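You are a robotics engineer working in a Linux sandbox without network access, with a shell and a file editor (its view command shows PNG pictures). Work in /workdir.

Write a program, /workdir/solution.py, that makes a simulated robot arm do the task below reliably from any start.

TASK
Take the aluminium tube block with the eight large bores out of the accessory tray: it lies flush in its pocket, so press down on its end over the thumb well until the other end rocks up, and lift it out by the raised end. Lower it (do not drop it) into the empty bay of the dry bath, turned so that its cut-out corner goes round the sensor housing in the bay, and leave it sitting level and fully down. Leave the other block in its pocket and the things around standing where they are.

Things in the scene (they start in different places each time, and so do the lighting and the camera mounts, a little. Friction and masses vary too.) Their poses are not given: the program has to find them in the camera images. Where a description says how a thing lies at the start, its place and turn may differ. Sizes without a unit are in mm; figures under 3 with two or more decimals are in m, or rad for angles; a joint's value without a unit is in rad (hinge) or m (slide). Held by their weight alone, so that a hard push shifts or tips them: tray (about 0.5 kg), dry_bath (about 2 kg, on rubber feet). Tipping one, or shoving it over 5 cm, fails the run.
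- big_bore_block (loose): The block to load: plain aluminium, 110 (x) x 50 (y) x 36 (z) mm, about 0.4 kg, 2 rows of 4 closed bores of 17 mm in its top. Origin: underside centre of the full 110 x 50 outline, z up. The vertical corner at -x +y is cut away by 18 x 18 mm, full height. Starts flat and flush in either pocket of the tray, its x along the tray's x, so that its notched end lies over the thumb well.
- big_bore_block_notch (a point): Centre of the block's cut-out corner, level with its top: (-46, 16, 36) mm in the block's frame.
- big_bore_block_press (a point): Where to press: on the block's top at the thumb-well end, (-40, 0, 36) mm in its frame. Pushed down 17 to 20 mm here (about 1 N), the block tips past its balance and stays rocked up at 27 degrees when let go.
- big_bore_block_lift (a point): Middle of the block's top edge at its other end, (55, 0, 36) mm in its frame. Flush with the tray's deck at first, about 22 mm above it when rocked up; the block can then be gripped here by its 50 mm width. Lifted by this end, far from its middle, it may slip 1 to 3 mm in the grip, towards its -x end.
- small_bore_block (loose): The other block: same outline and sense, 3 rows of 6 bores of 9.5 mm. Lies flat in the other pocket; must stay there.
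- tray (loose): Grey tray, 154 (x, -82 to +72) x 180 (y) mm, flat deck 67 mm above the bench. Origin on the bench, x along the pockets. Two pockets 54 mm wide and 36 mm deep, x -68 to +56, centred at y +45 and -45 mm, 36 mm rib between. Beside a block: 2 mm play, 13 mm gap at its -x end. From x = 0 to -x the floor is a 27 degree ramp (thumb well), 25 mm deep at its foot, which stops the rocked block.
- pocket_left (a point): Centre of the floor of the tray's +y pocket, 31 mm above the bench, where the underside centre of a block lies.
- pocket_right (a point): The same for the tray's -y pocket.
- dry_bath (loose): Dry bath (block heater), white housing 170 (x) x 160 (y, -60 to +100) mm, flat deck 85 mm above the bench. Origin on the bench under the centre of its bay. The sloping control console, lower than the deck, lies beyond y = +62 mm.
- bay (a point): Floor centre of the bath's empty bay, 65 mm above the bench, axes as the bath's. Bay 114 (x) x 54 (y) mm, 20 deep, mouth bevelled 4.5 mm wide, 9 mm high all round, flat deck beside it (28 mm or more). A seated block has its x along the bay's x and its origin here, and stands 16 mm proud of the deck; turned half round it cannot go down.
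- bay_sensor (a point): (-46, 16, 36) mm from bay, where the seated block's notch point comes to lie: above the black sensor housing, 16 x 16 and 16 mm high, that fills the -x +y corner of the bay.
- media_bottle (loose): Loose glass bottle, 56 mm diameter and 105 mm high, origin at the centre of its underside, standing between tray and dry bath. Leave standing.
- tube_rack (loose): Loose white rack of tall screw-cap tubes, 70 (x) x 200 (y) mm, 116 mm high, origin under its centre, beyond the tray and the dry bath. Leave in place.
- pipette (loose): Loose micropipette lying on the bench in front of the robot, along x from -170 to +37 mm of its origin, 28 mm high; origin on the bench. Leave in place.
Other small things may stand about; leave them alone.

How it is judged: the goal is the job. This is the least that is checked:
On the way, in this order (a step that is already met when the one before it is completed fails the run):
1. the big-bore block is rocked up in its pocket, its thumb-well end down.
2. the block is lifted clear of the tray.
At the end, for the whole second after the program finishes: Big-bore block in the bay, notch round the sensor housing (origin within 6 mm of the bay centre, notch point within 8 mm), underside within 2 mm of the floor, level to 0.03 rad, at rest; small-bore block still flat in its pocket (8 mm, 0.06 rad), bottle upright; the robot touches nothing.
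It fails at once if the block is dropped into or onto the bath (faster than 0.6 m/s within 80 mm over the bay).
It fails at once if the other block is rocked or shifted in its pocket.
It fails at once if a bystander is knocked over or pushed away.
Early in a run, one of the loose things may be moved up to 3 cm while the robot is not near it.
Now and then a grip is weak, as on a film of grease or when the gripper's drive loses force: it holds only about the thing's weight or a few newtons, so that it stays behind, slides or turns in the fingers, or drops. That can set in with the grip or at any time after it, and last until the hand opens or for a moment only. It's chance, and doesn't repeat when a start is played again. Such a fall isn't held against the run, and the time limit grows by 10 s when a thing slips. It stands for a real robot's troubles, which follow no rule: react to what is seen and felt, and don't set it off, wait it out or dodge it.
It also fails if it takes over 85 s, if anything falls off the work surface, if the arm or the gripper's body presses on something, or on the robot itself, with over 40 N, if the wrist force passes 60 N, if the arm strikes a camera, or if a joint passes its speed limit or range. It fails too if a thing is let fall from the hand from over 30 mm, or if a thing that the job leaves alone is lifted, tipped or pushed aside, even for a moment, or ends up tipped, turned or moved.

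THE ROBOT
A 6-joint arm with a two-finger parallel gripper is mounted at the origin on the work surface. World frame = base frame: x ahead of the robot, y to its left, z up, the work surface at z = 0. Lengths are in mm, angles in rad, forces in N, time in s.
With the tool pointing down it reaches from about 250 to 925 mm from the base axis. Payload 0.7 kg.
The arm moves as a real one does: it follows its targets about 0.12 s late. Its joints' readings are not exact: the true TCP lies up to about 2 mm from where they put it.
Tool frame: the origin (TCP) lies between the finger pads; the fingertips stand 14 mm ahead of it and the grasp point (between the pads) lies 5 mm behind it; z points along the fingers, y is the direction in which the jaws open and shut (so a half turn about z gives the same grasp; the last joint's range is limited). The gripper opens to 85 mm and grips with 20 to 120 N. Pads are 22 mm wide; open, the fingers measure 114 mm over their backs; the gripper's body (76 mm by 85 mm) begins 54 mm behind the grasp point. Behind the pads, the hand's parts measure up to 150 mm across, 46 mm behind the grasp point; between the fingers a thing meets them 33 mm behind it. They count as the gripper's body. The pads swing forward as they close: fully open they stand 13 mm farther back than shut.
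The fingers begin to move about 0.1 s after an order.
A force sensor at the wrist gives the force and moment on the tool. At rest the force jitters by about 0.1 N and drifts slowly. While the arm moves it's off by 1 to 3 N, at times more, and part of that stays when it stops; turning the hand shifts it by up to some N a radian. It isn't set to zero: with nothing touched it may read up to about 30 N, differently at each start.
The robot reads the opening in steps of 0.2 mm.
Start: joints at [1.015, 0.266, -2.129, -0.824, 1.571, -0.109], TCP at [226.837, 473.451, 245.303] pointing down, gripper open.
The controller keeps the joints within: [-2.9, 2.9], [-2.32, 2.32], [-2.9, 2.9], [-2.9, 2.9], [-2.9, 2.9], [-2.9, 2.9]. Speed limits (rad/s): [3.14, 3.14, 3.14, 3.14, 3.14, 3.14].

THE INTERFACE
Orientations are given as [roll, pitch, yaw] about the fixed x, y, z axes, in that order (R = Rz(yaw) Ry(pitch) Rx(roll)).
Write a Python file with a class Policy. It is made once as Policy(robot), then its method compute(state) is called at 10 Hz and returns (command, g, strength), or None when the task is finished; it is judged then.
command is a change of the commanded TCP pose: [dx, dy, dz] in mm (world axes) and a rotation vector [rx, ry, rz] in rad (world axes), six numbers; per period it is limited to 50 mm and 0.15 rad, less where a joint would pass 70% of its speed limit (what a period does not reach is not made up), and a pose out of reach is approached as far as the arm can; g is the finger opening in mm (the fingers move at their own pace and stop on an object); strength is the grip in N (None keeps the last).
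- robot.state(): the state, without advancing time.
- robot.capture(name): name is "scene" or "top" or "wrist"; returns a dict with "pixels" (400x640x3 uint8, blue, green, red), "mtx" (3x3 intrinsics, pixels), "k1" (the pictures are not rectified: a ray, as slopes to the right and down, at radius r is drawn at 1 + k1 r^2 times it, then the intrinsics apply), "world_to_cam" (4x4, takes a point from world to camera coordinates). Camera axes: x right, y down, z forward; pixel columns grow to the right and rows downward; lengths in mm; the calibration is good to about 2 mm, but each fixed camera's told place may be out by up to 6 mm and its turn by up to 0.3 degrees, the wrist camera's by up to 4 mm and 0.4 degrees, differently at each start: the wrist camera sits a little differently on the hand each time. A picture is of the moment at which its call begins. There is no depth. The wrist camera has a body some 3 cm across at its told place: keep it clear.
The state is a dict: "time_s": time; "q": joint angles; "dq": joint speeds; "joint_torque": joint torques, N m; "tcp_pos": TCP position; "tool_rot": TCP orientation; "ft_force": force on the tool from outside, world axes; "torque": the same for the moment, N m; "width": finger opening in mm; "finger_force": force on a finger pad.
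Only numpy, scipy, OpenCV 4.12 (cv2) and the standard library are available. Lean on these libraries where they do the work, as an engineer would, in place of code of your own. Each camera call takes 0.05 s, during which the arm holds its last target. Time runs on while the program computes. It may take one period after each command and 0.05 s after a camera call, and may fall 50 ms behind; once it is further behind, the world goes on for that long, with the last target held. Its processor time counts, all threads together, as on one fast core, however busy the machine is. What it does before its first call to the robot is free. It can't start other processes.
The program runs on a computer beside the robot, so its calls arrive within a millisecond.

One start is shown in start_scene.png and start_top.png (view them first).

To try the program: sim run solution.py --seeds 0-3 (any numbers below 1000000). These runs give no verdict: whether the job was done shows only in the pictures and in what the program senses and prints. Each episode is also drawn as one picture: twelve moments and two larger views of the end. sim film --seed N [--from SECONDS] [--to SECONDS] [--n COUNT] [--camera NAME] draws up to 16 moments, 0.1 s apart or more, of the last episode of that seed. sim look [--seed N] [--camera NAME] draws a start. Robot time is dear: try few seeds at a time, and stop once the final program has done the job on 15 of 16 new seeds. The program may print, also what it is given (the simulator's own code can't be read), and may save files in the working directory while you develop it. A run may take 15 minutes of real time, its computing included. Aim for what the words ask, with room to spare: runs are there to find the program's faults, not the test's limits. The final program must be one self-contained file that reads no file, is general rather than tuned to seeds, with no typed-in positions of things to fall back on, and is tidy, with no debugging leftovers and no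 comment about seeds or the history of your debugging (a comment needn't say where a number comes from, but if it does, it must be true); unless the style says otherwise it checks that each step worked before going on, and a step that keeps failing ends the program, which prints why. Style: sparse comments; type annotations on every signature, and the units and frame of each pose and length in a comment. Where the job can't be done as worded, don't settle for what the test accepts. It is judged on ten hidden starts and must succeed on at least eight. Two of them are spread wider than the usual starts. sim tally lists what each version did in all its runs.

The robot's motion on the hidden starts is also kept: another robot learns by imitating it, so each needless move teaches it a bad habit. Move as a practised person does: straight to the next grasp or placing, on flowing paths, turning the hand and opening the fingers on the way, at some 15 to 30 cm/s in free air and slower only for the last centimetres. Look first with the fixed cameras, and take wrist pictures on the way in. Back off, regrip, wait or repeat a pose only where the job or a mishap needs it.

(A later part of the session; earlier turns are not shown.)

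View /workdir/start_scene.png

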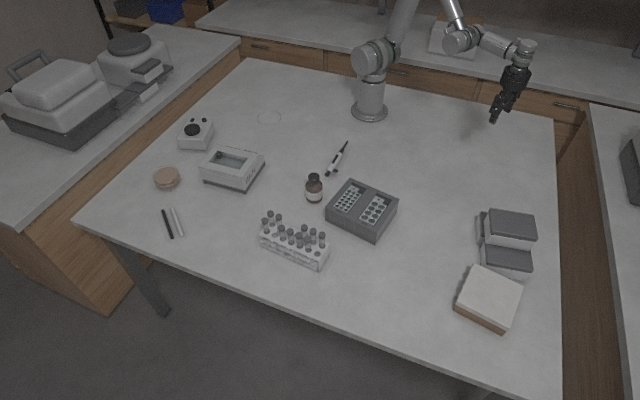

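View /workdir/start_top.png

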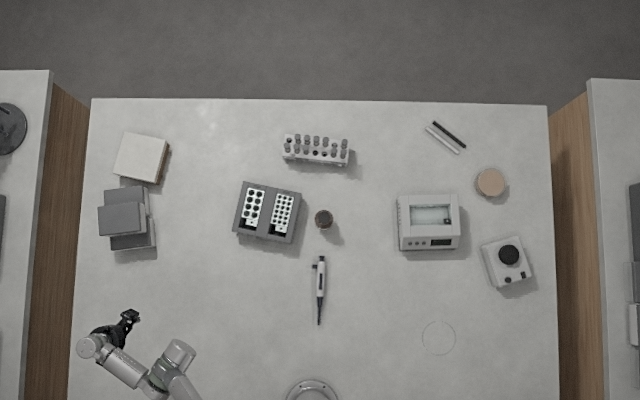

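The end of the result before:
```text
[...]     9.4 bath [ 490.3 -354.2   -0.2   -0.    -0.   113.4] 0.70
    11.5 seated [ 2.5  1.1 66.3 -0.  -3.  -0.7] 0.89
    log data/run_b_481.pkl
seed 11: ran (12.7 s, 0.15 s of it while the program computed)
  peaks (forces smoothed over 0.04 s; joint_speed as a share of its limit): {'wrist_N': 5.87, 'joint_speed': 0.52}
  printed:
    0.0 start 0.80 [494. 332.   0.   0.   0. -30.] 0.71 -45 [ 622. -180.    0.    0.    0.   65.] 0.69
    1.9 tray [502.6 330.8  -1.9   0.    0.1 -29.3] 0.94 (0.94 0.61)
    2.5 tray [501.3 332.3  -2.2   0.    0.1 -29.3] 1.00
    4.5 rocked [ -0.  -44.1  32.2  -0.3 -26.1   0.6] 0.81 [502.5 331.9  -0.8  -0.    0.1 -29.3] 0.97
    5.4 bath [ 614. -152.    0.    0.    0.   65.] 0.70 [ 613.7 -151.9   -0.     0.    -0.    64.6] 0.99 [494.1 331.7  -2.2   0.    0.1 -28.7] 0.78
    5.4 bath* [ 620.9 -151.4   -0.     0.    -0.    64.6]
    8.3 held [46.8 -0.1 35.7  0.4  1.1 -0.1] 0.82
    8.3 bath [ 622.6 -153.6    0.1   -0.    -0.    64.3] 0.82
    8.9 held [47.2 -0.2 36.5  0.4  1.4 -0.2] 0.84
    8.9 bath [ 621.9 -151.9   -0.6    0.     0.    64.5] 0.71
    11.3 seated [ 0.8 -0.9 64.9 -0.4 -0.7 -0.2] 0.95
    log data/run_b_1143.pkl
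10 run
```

```bash
cd /workdir; python3 dev/show.py data/run_b_778.pkl >/dev/null; cp m.png m1.png; python3 dev/show.py data/run_b_24.pkl >/dev/null; sim tally
```

View /workdir/m.png

View /workdir/m1.png

```text
version 1, dev/probe0.py: 4 runs, on seeds 0-3; peak wrist force 0 N, highest fall 0 mm, largest shift of a thing to be left alone 0 mm
version 2, dev/probe1.py: 2 runs, on seeds 0-1; peak wrist force 2 N, highest fall 0 mm, largest shift of a thing to be left alone 0 mm
version 3, dev/probe2.py: 2 runs, on seeds 4-5; peak wrist force 13 N, highest fall 0 mm, largest shift of a thing to be left alone 0 mm
version 4, dev/run.py: 2 runs, on seeds 0-1; peak wrist force 23 N, highest fall 0 mm, largest shift of a thing to be left alone 2 mm
version 5, dev/run.py: 10 runs, on seeds 2-11; peak wrist force 10 N, highest fall 44 mm, largest shift of a thing to be left alone 2 mm
The program as it stands hasn't run.
```

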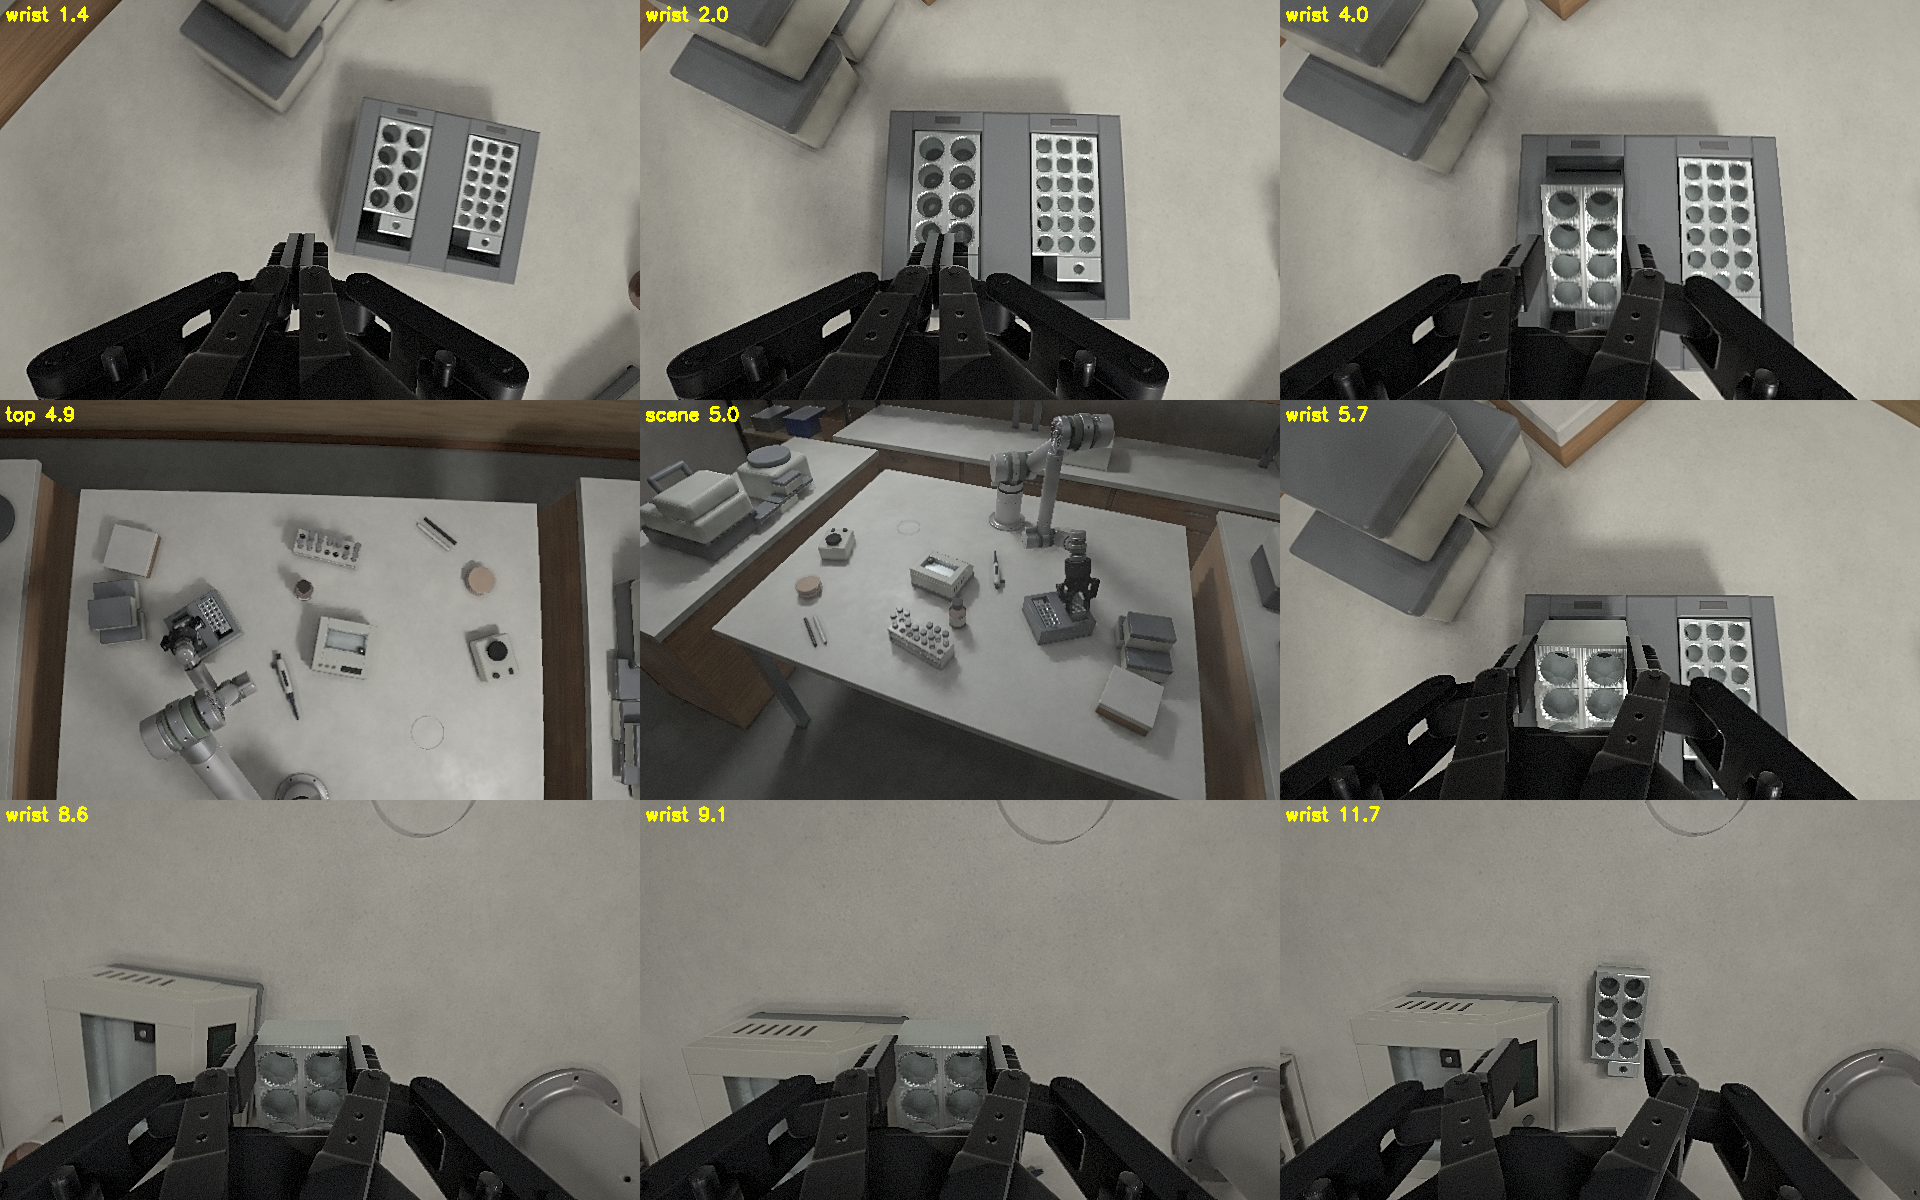

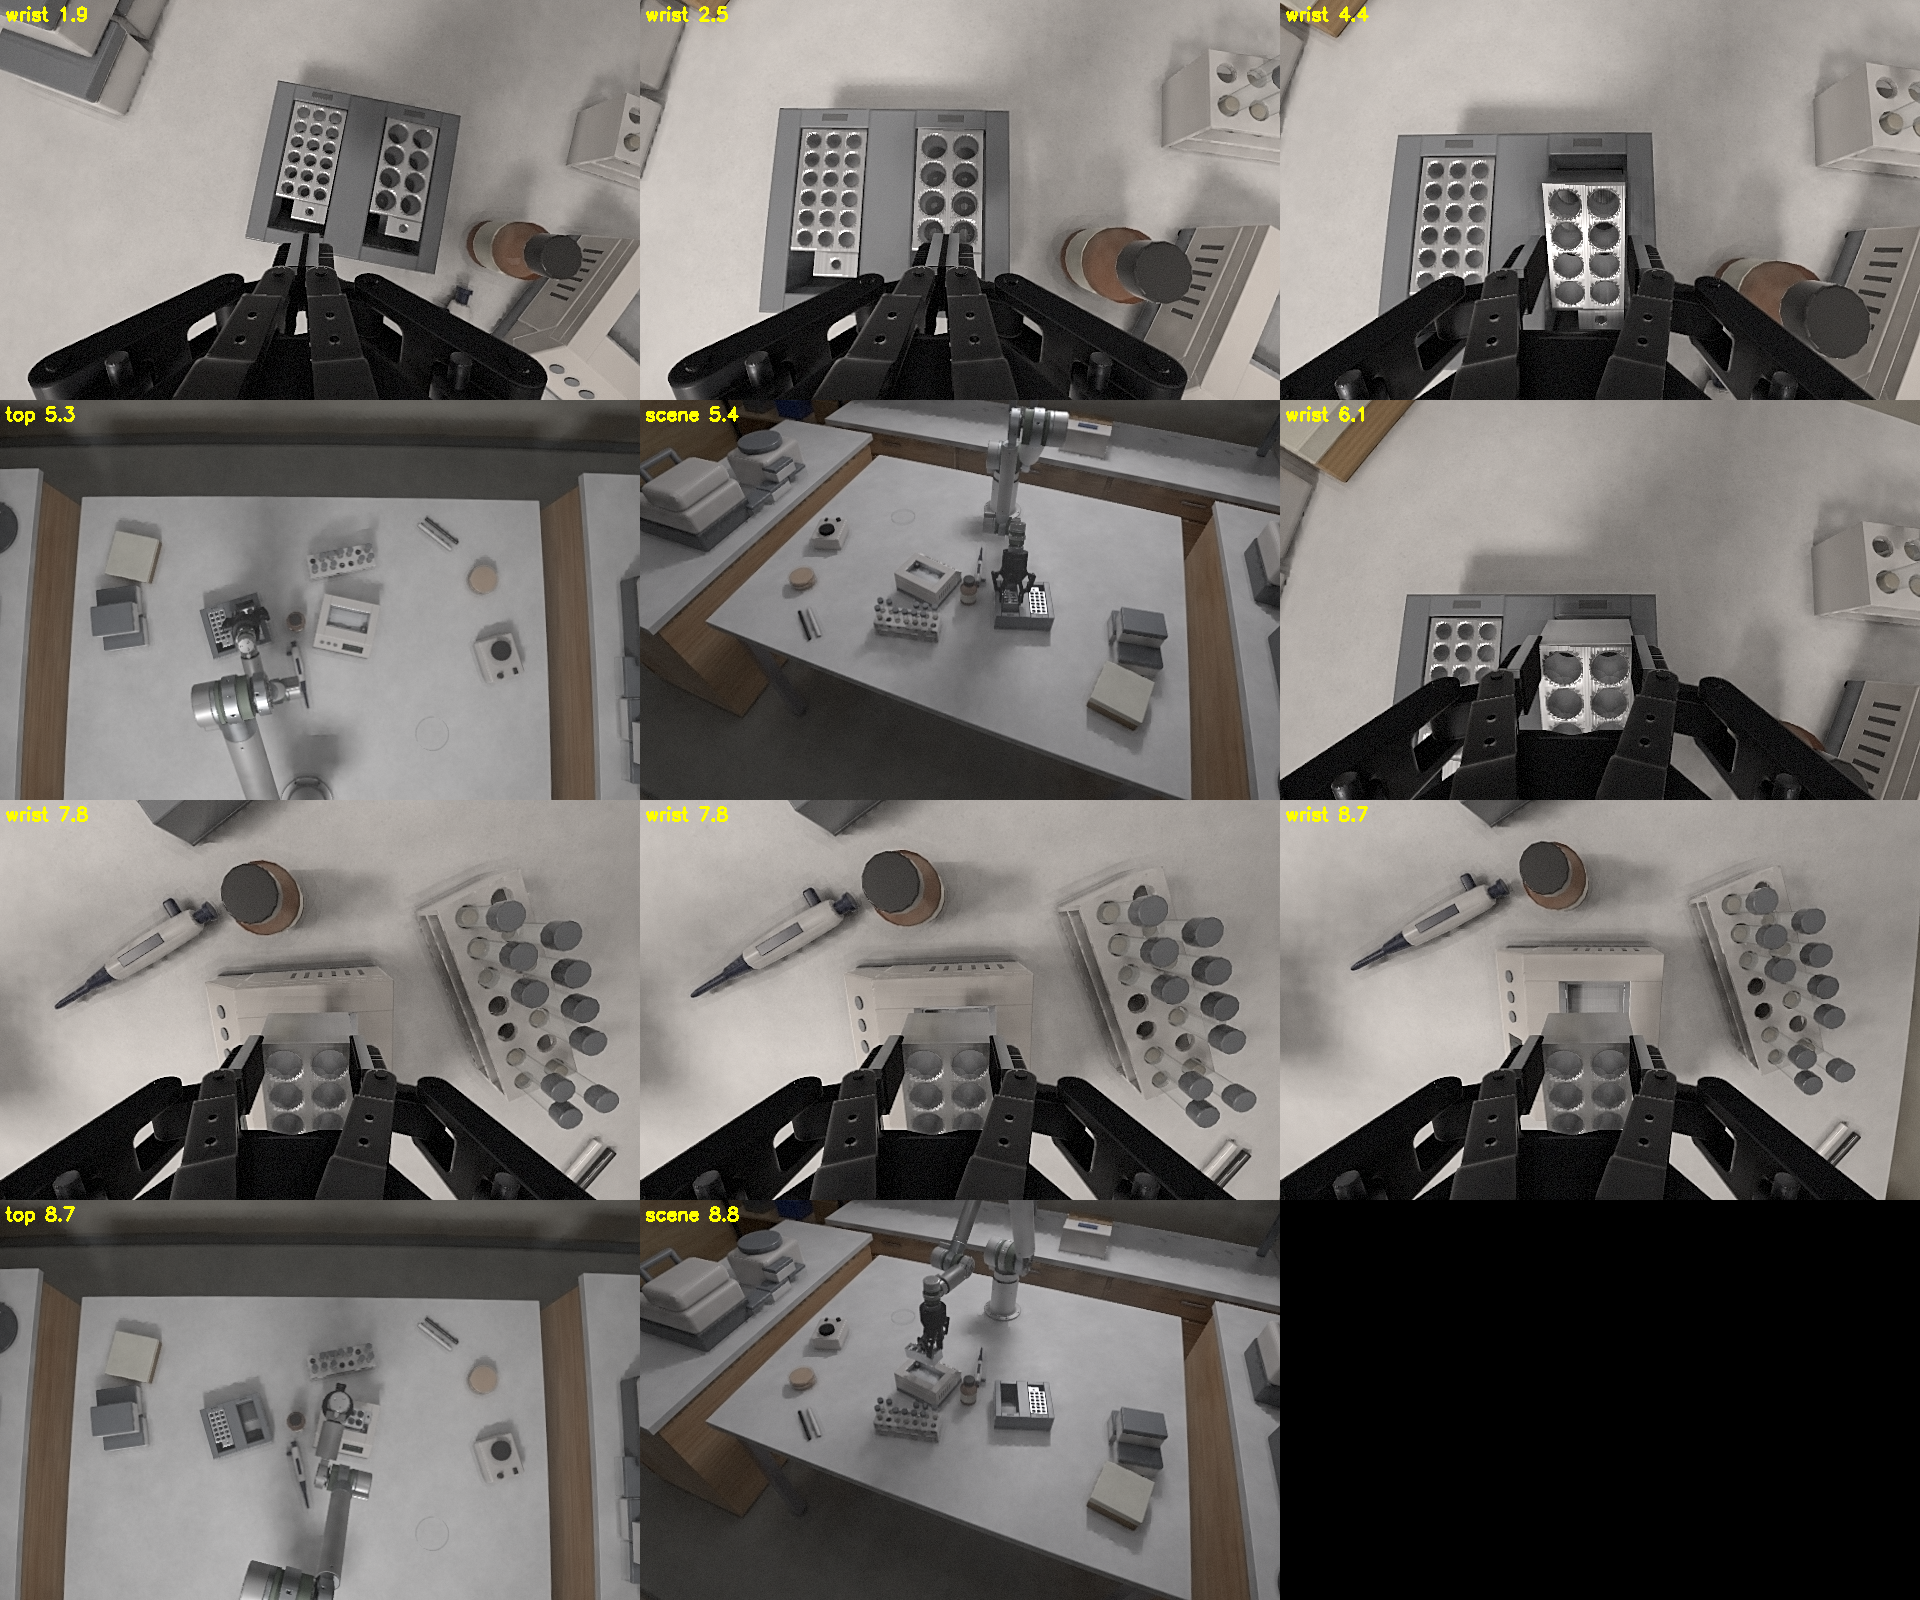

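```bash
cd /workdir; cat > dev/lib.py <<'E'
import pickle,glob,time,sys
exec(open('/workdir/solution.py').read())
np.set_printoptions(precision=2,suppress=True,linewidth=220)
def six(T): return np.r_[T[:3,3],Rotation.from_matrix(T[:3,:3]).as_euler('xyz',degrees=True)].round(1)
def H(st): return pose(*st['tcp_pos'],*st['tool_rot'])
def load(f): return pickle.load(open(f,'rb'))
def wv(L,i):
    n,st,c=L['pics'][i]
    if n!='wrist': return View(c)
    v=View(c,L['mend'])
    for q in hand_parts(st['width']):v.hide(apply(H(st),q))
    return v
def overlay(v,items):
    im=cv2.cvtColor((v.grey*(.7+.3*v.open)).astype(np.uint8),cv2.COLOR_GRAY2BGR);im=cv2.resize(im,None,fx=2,fy=2)
    for m,T,col in items:
        for p in v.outline(m,T)[1]: cv2.circle(im,np.round(p*2+.5).astype(int),1,col,-1)
    return im
E
cat > dev/t2.py <<'E'
exec(open('dev/lib.py').read())
Ls=[load(f) for f in sorted(glob.glob('data/run_b*')) if '_24.' not in f]
for L in Ls:
    S=L['states'];k=next(i for i,s in enumerate(S) if s['finger_force']>50)-2
    loc=lambda s:np.r_[H(s)[:3,:3].T@s['ft_force'],H(s)[:3,:3].T@s['torque']*1000]
    D=np.array([loc(s)-loc(S[k]) for s in S[k:] if s['finger_force']>50])
    print('My',D[:,4].astype(int)[::2]);print('Fx',D[::2,0].round(1));print('Fz',D[::2,2].round(1))
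import re
src=open('dev/b_vis.py').read();f=src[src.index('def block_edges'):src.index('def pad_edges')]
for r,z in((9.3,36),(8.9,36),(8.5,36),(8.9,35.3),(8.5,35),(9.7,36)):
    exec(f.replace('36, 9.3',f'{z}, {r}'));M=block_edges(4.5);A=[];B=[]
    for L in Ls:
        if L['pics'][-1][0]=='wrist':
            v=wv(L,-1);h=H(L['pics'][-1][1]);g=pose(*apply(h,np.array([[-45,0,0]]))[0,:2],65,yaw=yaw_of(h));b,s=fit(v,M,g,(2,2,2,.02,.05,.02));A.append(np.r_[six(inv(g)@b),s])
        g=H(L['pics'][8][1])@inv(pose(45,0,36)@DOWN);b,s=fit(wv(L,8),M,g,(2,2,2,.02,.05,.02));B.append(np.r_[six(inv(g)@b),s])
    print(r,z,np.mean(A,0),np.std(A,0),np.mean(B,0),np.min(B,0)[-1])
L=Ls[-1];g=H(L['pics'][8][1])@inv(pose(45,0,36)@DOWN);v=wv(L,8);b,s=fit(v,BLOCK_EDGES,g,(2,2,2,.02,.05,.02));v2=wv(L,8);v2.hide(apply(b,BLOCK_CORNERS));ba,s=search_bench(v2,BATH_EDGES,pose(548.7,-117.4,yaw=1.37),12);print(six(ba),s)
a=overlay(v,[(BLOCK_EDGES,b,(0,0,255)),(BATH_EDGES,ba,(0,255,0))])
L=load('data/run_b_481.pkl');v=wv(L,-1);ba,s=fit(v,BATH_EDGES,pose(490.3,-354.2,yaw=np.radians(113.4)),(2,2,1,.002,.002,.02));b,s=fit(v,BLOCK_EDGES,ba@pose(z=65),(2,2,2,.02,.05,.02))
cv2.imwrite('m.png',cv2.resize(np.hstack([a[280:720,380:860],overlay(v,[(BLOCK_EDGES,b,(0,0,255)),(BATH_EDGES,ba,(0,255,0))])[280:720,380:860]]),None,fx=2,fy=2))
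E
python3 dev/t2.py
```

View /workdir/m.png

```text
My [ -11  214 -234 -185 -148 -139  -53  159  325  337  338  321  324  251  257  333  331  317  328  333  330  336  270]
Fx [ 0.9  2.2 -2.1 -1.6 -1.9 -1.6 -1.1  1.5  5.1  6.2  9.3 11.5 13.3 16.8 18.7 19.5 19.2 19.  19.6 19.4 19.7 19.2 19.4]
Fz [-5.2 -5.2  4.   2.7  3.   3.7  5.8  8.5  9.8 10.6 10.2  9.8 10.9 10.6 10.6 10.  11.  10.4 10.5 10.7 10.5 10.5  8.7]
My [ -73  -91 -183 -194 -191 -150   -3  240  454  512  547  611  658  640  751  763  764  789  781  796  789  718]
Fx [ 0.9  0.8 -1.8 -1.5 -2.1 -2.1 -1.9 -0.8  0.4  1.4  3.4  5.   6.7  8.4  9.5  9.9  9.8  9.8  9.7  9.5  9.5  9.5]
Fz [-6.9 -6.6  4.1  3.   3.   3.2  5.6  7.6  9.8  9.2  9.8  9.9 10.1  9.9  9.6 10.  10.5  9.6  9.8  9.9 10.3  2.5]
My [-219   24 -153 -167 -121  -57   80  211  256  131    0 -179 -301 -418 -449 -531 -544 -536 -556 -546 -557 -556 -550 -644]
Fx [  0.2   1.4  -1.6  -1.7  -0.9  -1.2  -0.1  -0.1  -1.7  -3.7  -5.6  -8.3 -10.8 -13.2 -13.1 -15.3 -15.6 -15.2 -15.4 -15.1 -15.1 -15.2 -15.2 -15.5]
Fz [-4.8 -4.9  3.9  2.9  2.8  2.1  2.6  2.1  1.6  1.7  1.9  1.3  1.2  0.8  1.3  0.8  1.4  1.8  1.6  1.4  1.7  1.4  1.5 -0.1]
My [ 252   90 -211 -207 -187 -131   19  175  284  277  203  123   87   50   59   69   80   36   46   45   43   38   74   69   52]
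Fx [  2.7   1.7  -1.9  -1.7  -1.5  -2.2  -2.   -3.7  -5.2  -8.2 -11.8 -14.5 -15.5 -16.9 -18.  -17.9 -18.1 -18.3 -18.1 -18.3 -18.3 -18.2 -18.3 -18.1 -18.1]
Fz [-8.6 -7.1  4.3  3.4  3.7  2.5  2.6  2.5  2.6  2.5  1.8  2.2  2.5  2.   2.3  2.5  1.9  1.5  2.7  1.8  2.2  2.6  1.9  2.6 -1.2]
My [  11  -17 -191 -231 -206 -185   33  183  268  217  156   97   65   42   52   49   22   98  127  134   98   55  415  300]
Fx [ 1.1  0.8 -2.5 -2.6 -1.9 -2.8 -2.6  0.7  4.1  8.4 12.1 14.7 16.1 17.7 16.8 14.7 12.7 11.9 12.2 12.8 12.8 12.4 14.4 13.5]
Fz [-6.7 -6.4  4.4  4.2  3.6  3.5  2.6  3.4  2.5  2.9  2.1  2.1  2.4  2.   2.   1.7  2.5  1.3  2.9  2.9  2.1  1.9  1.1  3.7]
My [-337  -37 -165 -176 -144  -73   18  239  377  391  396  403  333  402  400  429  406  428  432  435  361  322]
Fx [-0.8  0.8 -2.  -1.7 -1.5  0.3  2.9  5.9  7.8  7.   6.9  5.6  5.3  5.8  5.9  6.2  6.1  6.3  6.2  6.3  6.   5.9]
Fz [-4.9 -5.3  3.8  3.1  3.5  4.   5.4  5.4  6.7  6.2  5.5  7.   5.9  5.5  6.4  6.7  6.2  6.5  6.5  6.5  1.5 -1.5]
My [-418  -62 -241 -214 -175 -130   82  283  469  538  511  499  498  548  523  478  519  499  503  509  518  516  483]
Fx [-0.9  0.8 -2.  -1.8 -2.  -1.4 -1.3 -0.6 -0.2  0.2 -0.2 -1.6 -2.  -2.4 -3.5 -4.2 -3.6 -3.6 -4.2 -4.2 -3.8 -3.6 -3.9]
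Fz [-5.3 -5.7  5.1  4.5  4.3  3.8  3.1  1.9  1.7  1.6  1.7  1.9  1.9  1.5  1.5  1.1  2.   1.5  1.3  1.6  1.9  1.9  0.6]
My [-299   82 -231 -172 -141  -44  110  307  489  556  516  504  511  503  490  484  545  461  424  456  436  435  458  429  553]
Fx [-0.4  1.7 -1.9 -1.8 -1.3 -0.4  0.8  1.8  2.3  2.9  3.   4.   5.   6.5  8.4 10.2 13.2 12.8 12.7 12.7 12.9 12.5 12.6 12.7 13.2]
Fz [-4.4 -5.2  3.6  3.2  3.1  4.1  5.9  7.5  7.5  7.8  9.6  8.5  9.1  8.8  8.2  8.6  8.9  8.4  8.   8.7  8.5  8.7  8.5  8.9  3.5]
My [-287   46 -207 -226 -181 -101   24  414  633  825  891  842  992  995  988  991]
Fx [-0.2  1.4 -1.7 -2.1 -1.7 -2.  -0.3  3.1  6.8 11.  12.7 15.  16.6 17.1 17.  17.1]
Fz [-4.3 -4.9  4.   3.1  3.7  3.6  4.5  4.2  4.9  3.8  5.3  4.6  5.4  5.8  4.3  5.1]
9.3 36 [ 0.72 -0.96  0.29  0.01 -1.58  0.01  0.89] [1.03 0.87 0.74 0.28 0.86 0.15 0.04] [-0.32 -0.06 -2.28 -0.07 -0.79  0.19  0.77] 0.7
8.9 36 [ 0.71 -0.98  0.84  0.05 -1.41  0.01  0.82] [1.04 0.88 0.78 0.22 0.78 0.19 0.03] [-0.08 -0.04 -1.29 -0.07 -0.57  0.19  0.69] 0.6363636363636364
8.5 36 [ 0.79 -1.03  1.44  0.05 -1.51  0.06  0.69] [1.06 0.92 0.83 0.22 0.66 0.17 0.04] [ 0.11 -0.13 -0.49 -0.13 -0.44  0.24  0.6 ] 0.5487804878048781
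8.9 35.3 [ 0.75 -1.01  1.39 -0.01 -1.38  0.04  0.82] [1.06 0.92 0.82 0.24 0.65 0.16 0.05] [ 0.04 -0.02 -0.86 -0.04 -0.62  0.17  0.68] 0.6493506493506493
8.5 35 [ 0.81 -1.07  1.63 -0.08 -1.45  0.02  0.66] [1.09 0.93 0.73 0.28 0.81 0.14 0.04] [ 0.26 -0.02  0.08 -0.23 -0.34  0.14  0.6 ] 0.5135135135135135
9.7 36 [ 0.61 -0.91 -0.28  0.05 -1.71  0.    0.94] [1.   0.84 0.83 0.24 0.79 0.14 0.02] [-0.42  0.01 -2.94 -0.02 -1.02  0.11  0.81] 0.7123287671232876
[ 548.6 -117.3   -0.3    0.    -0.    78.4] 0.7272727272727273
```

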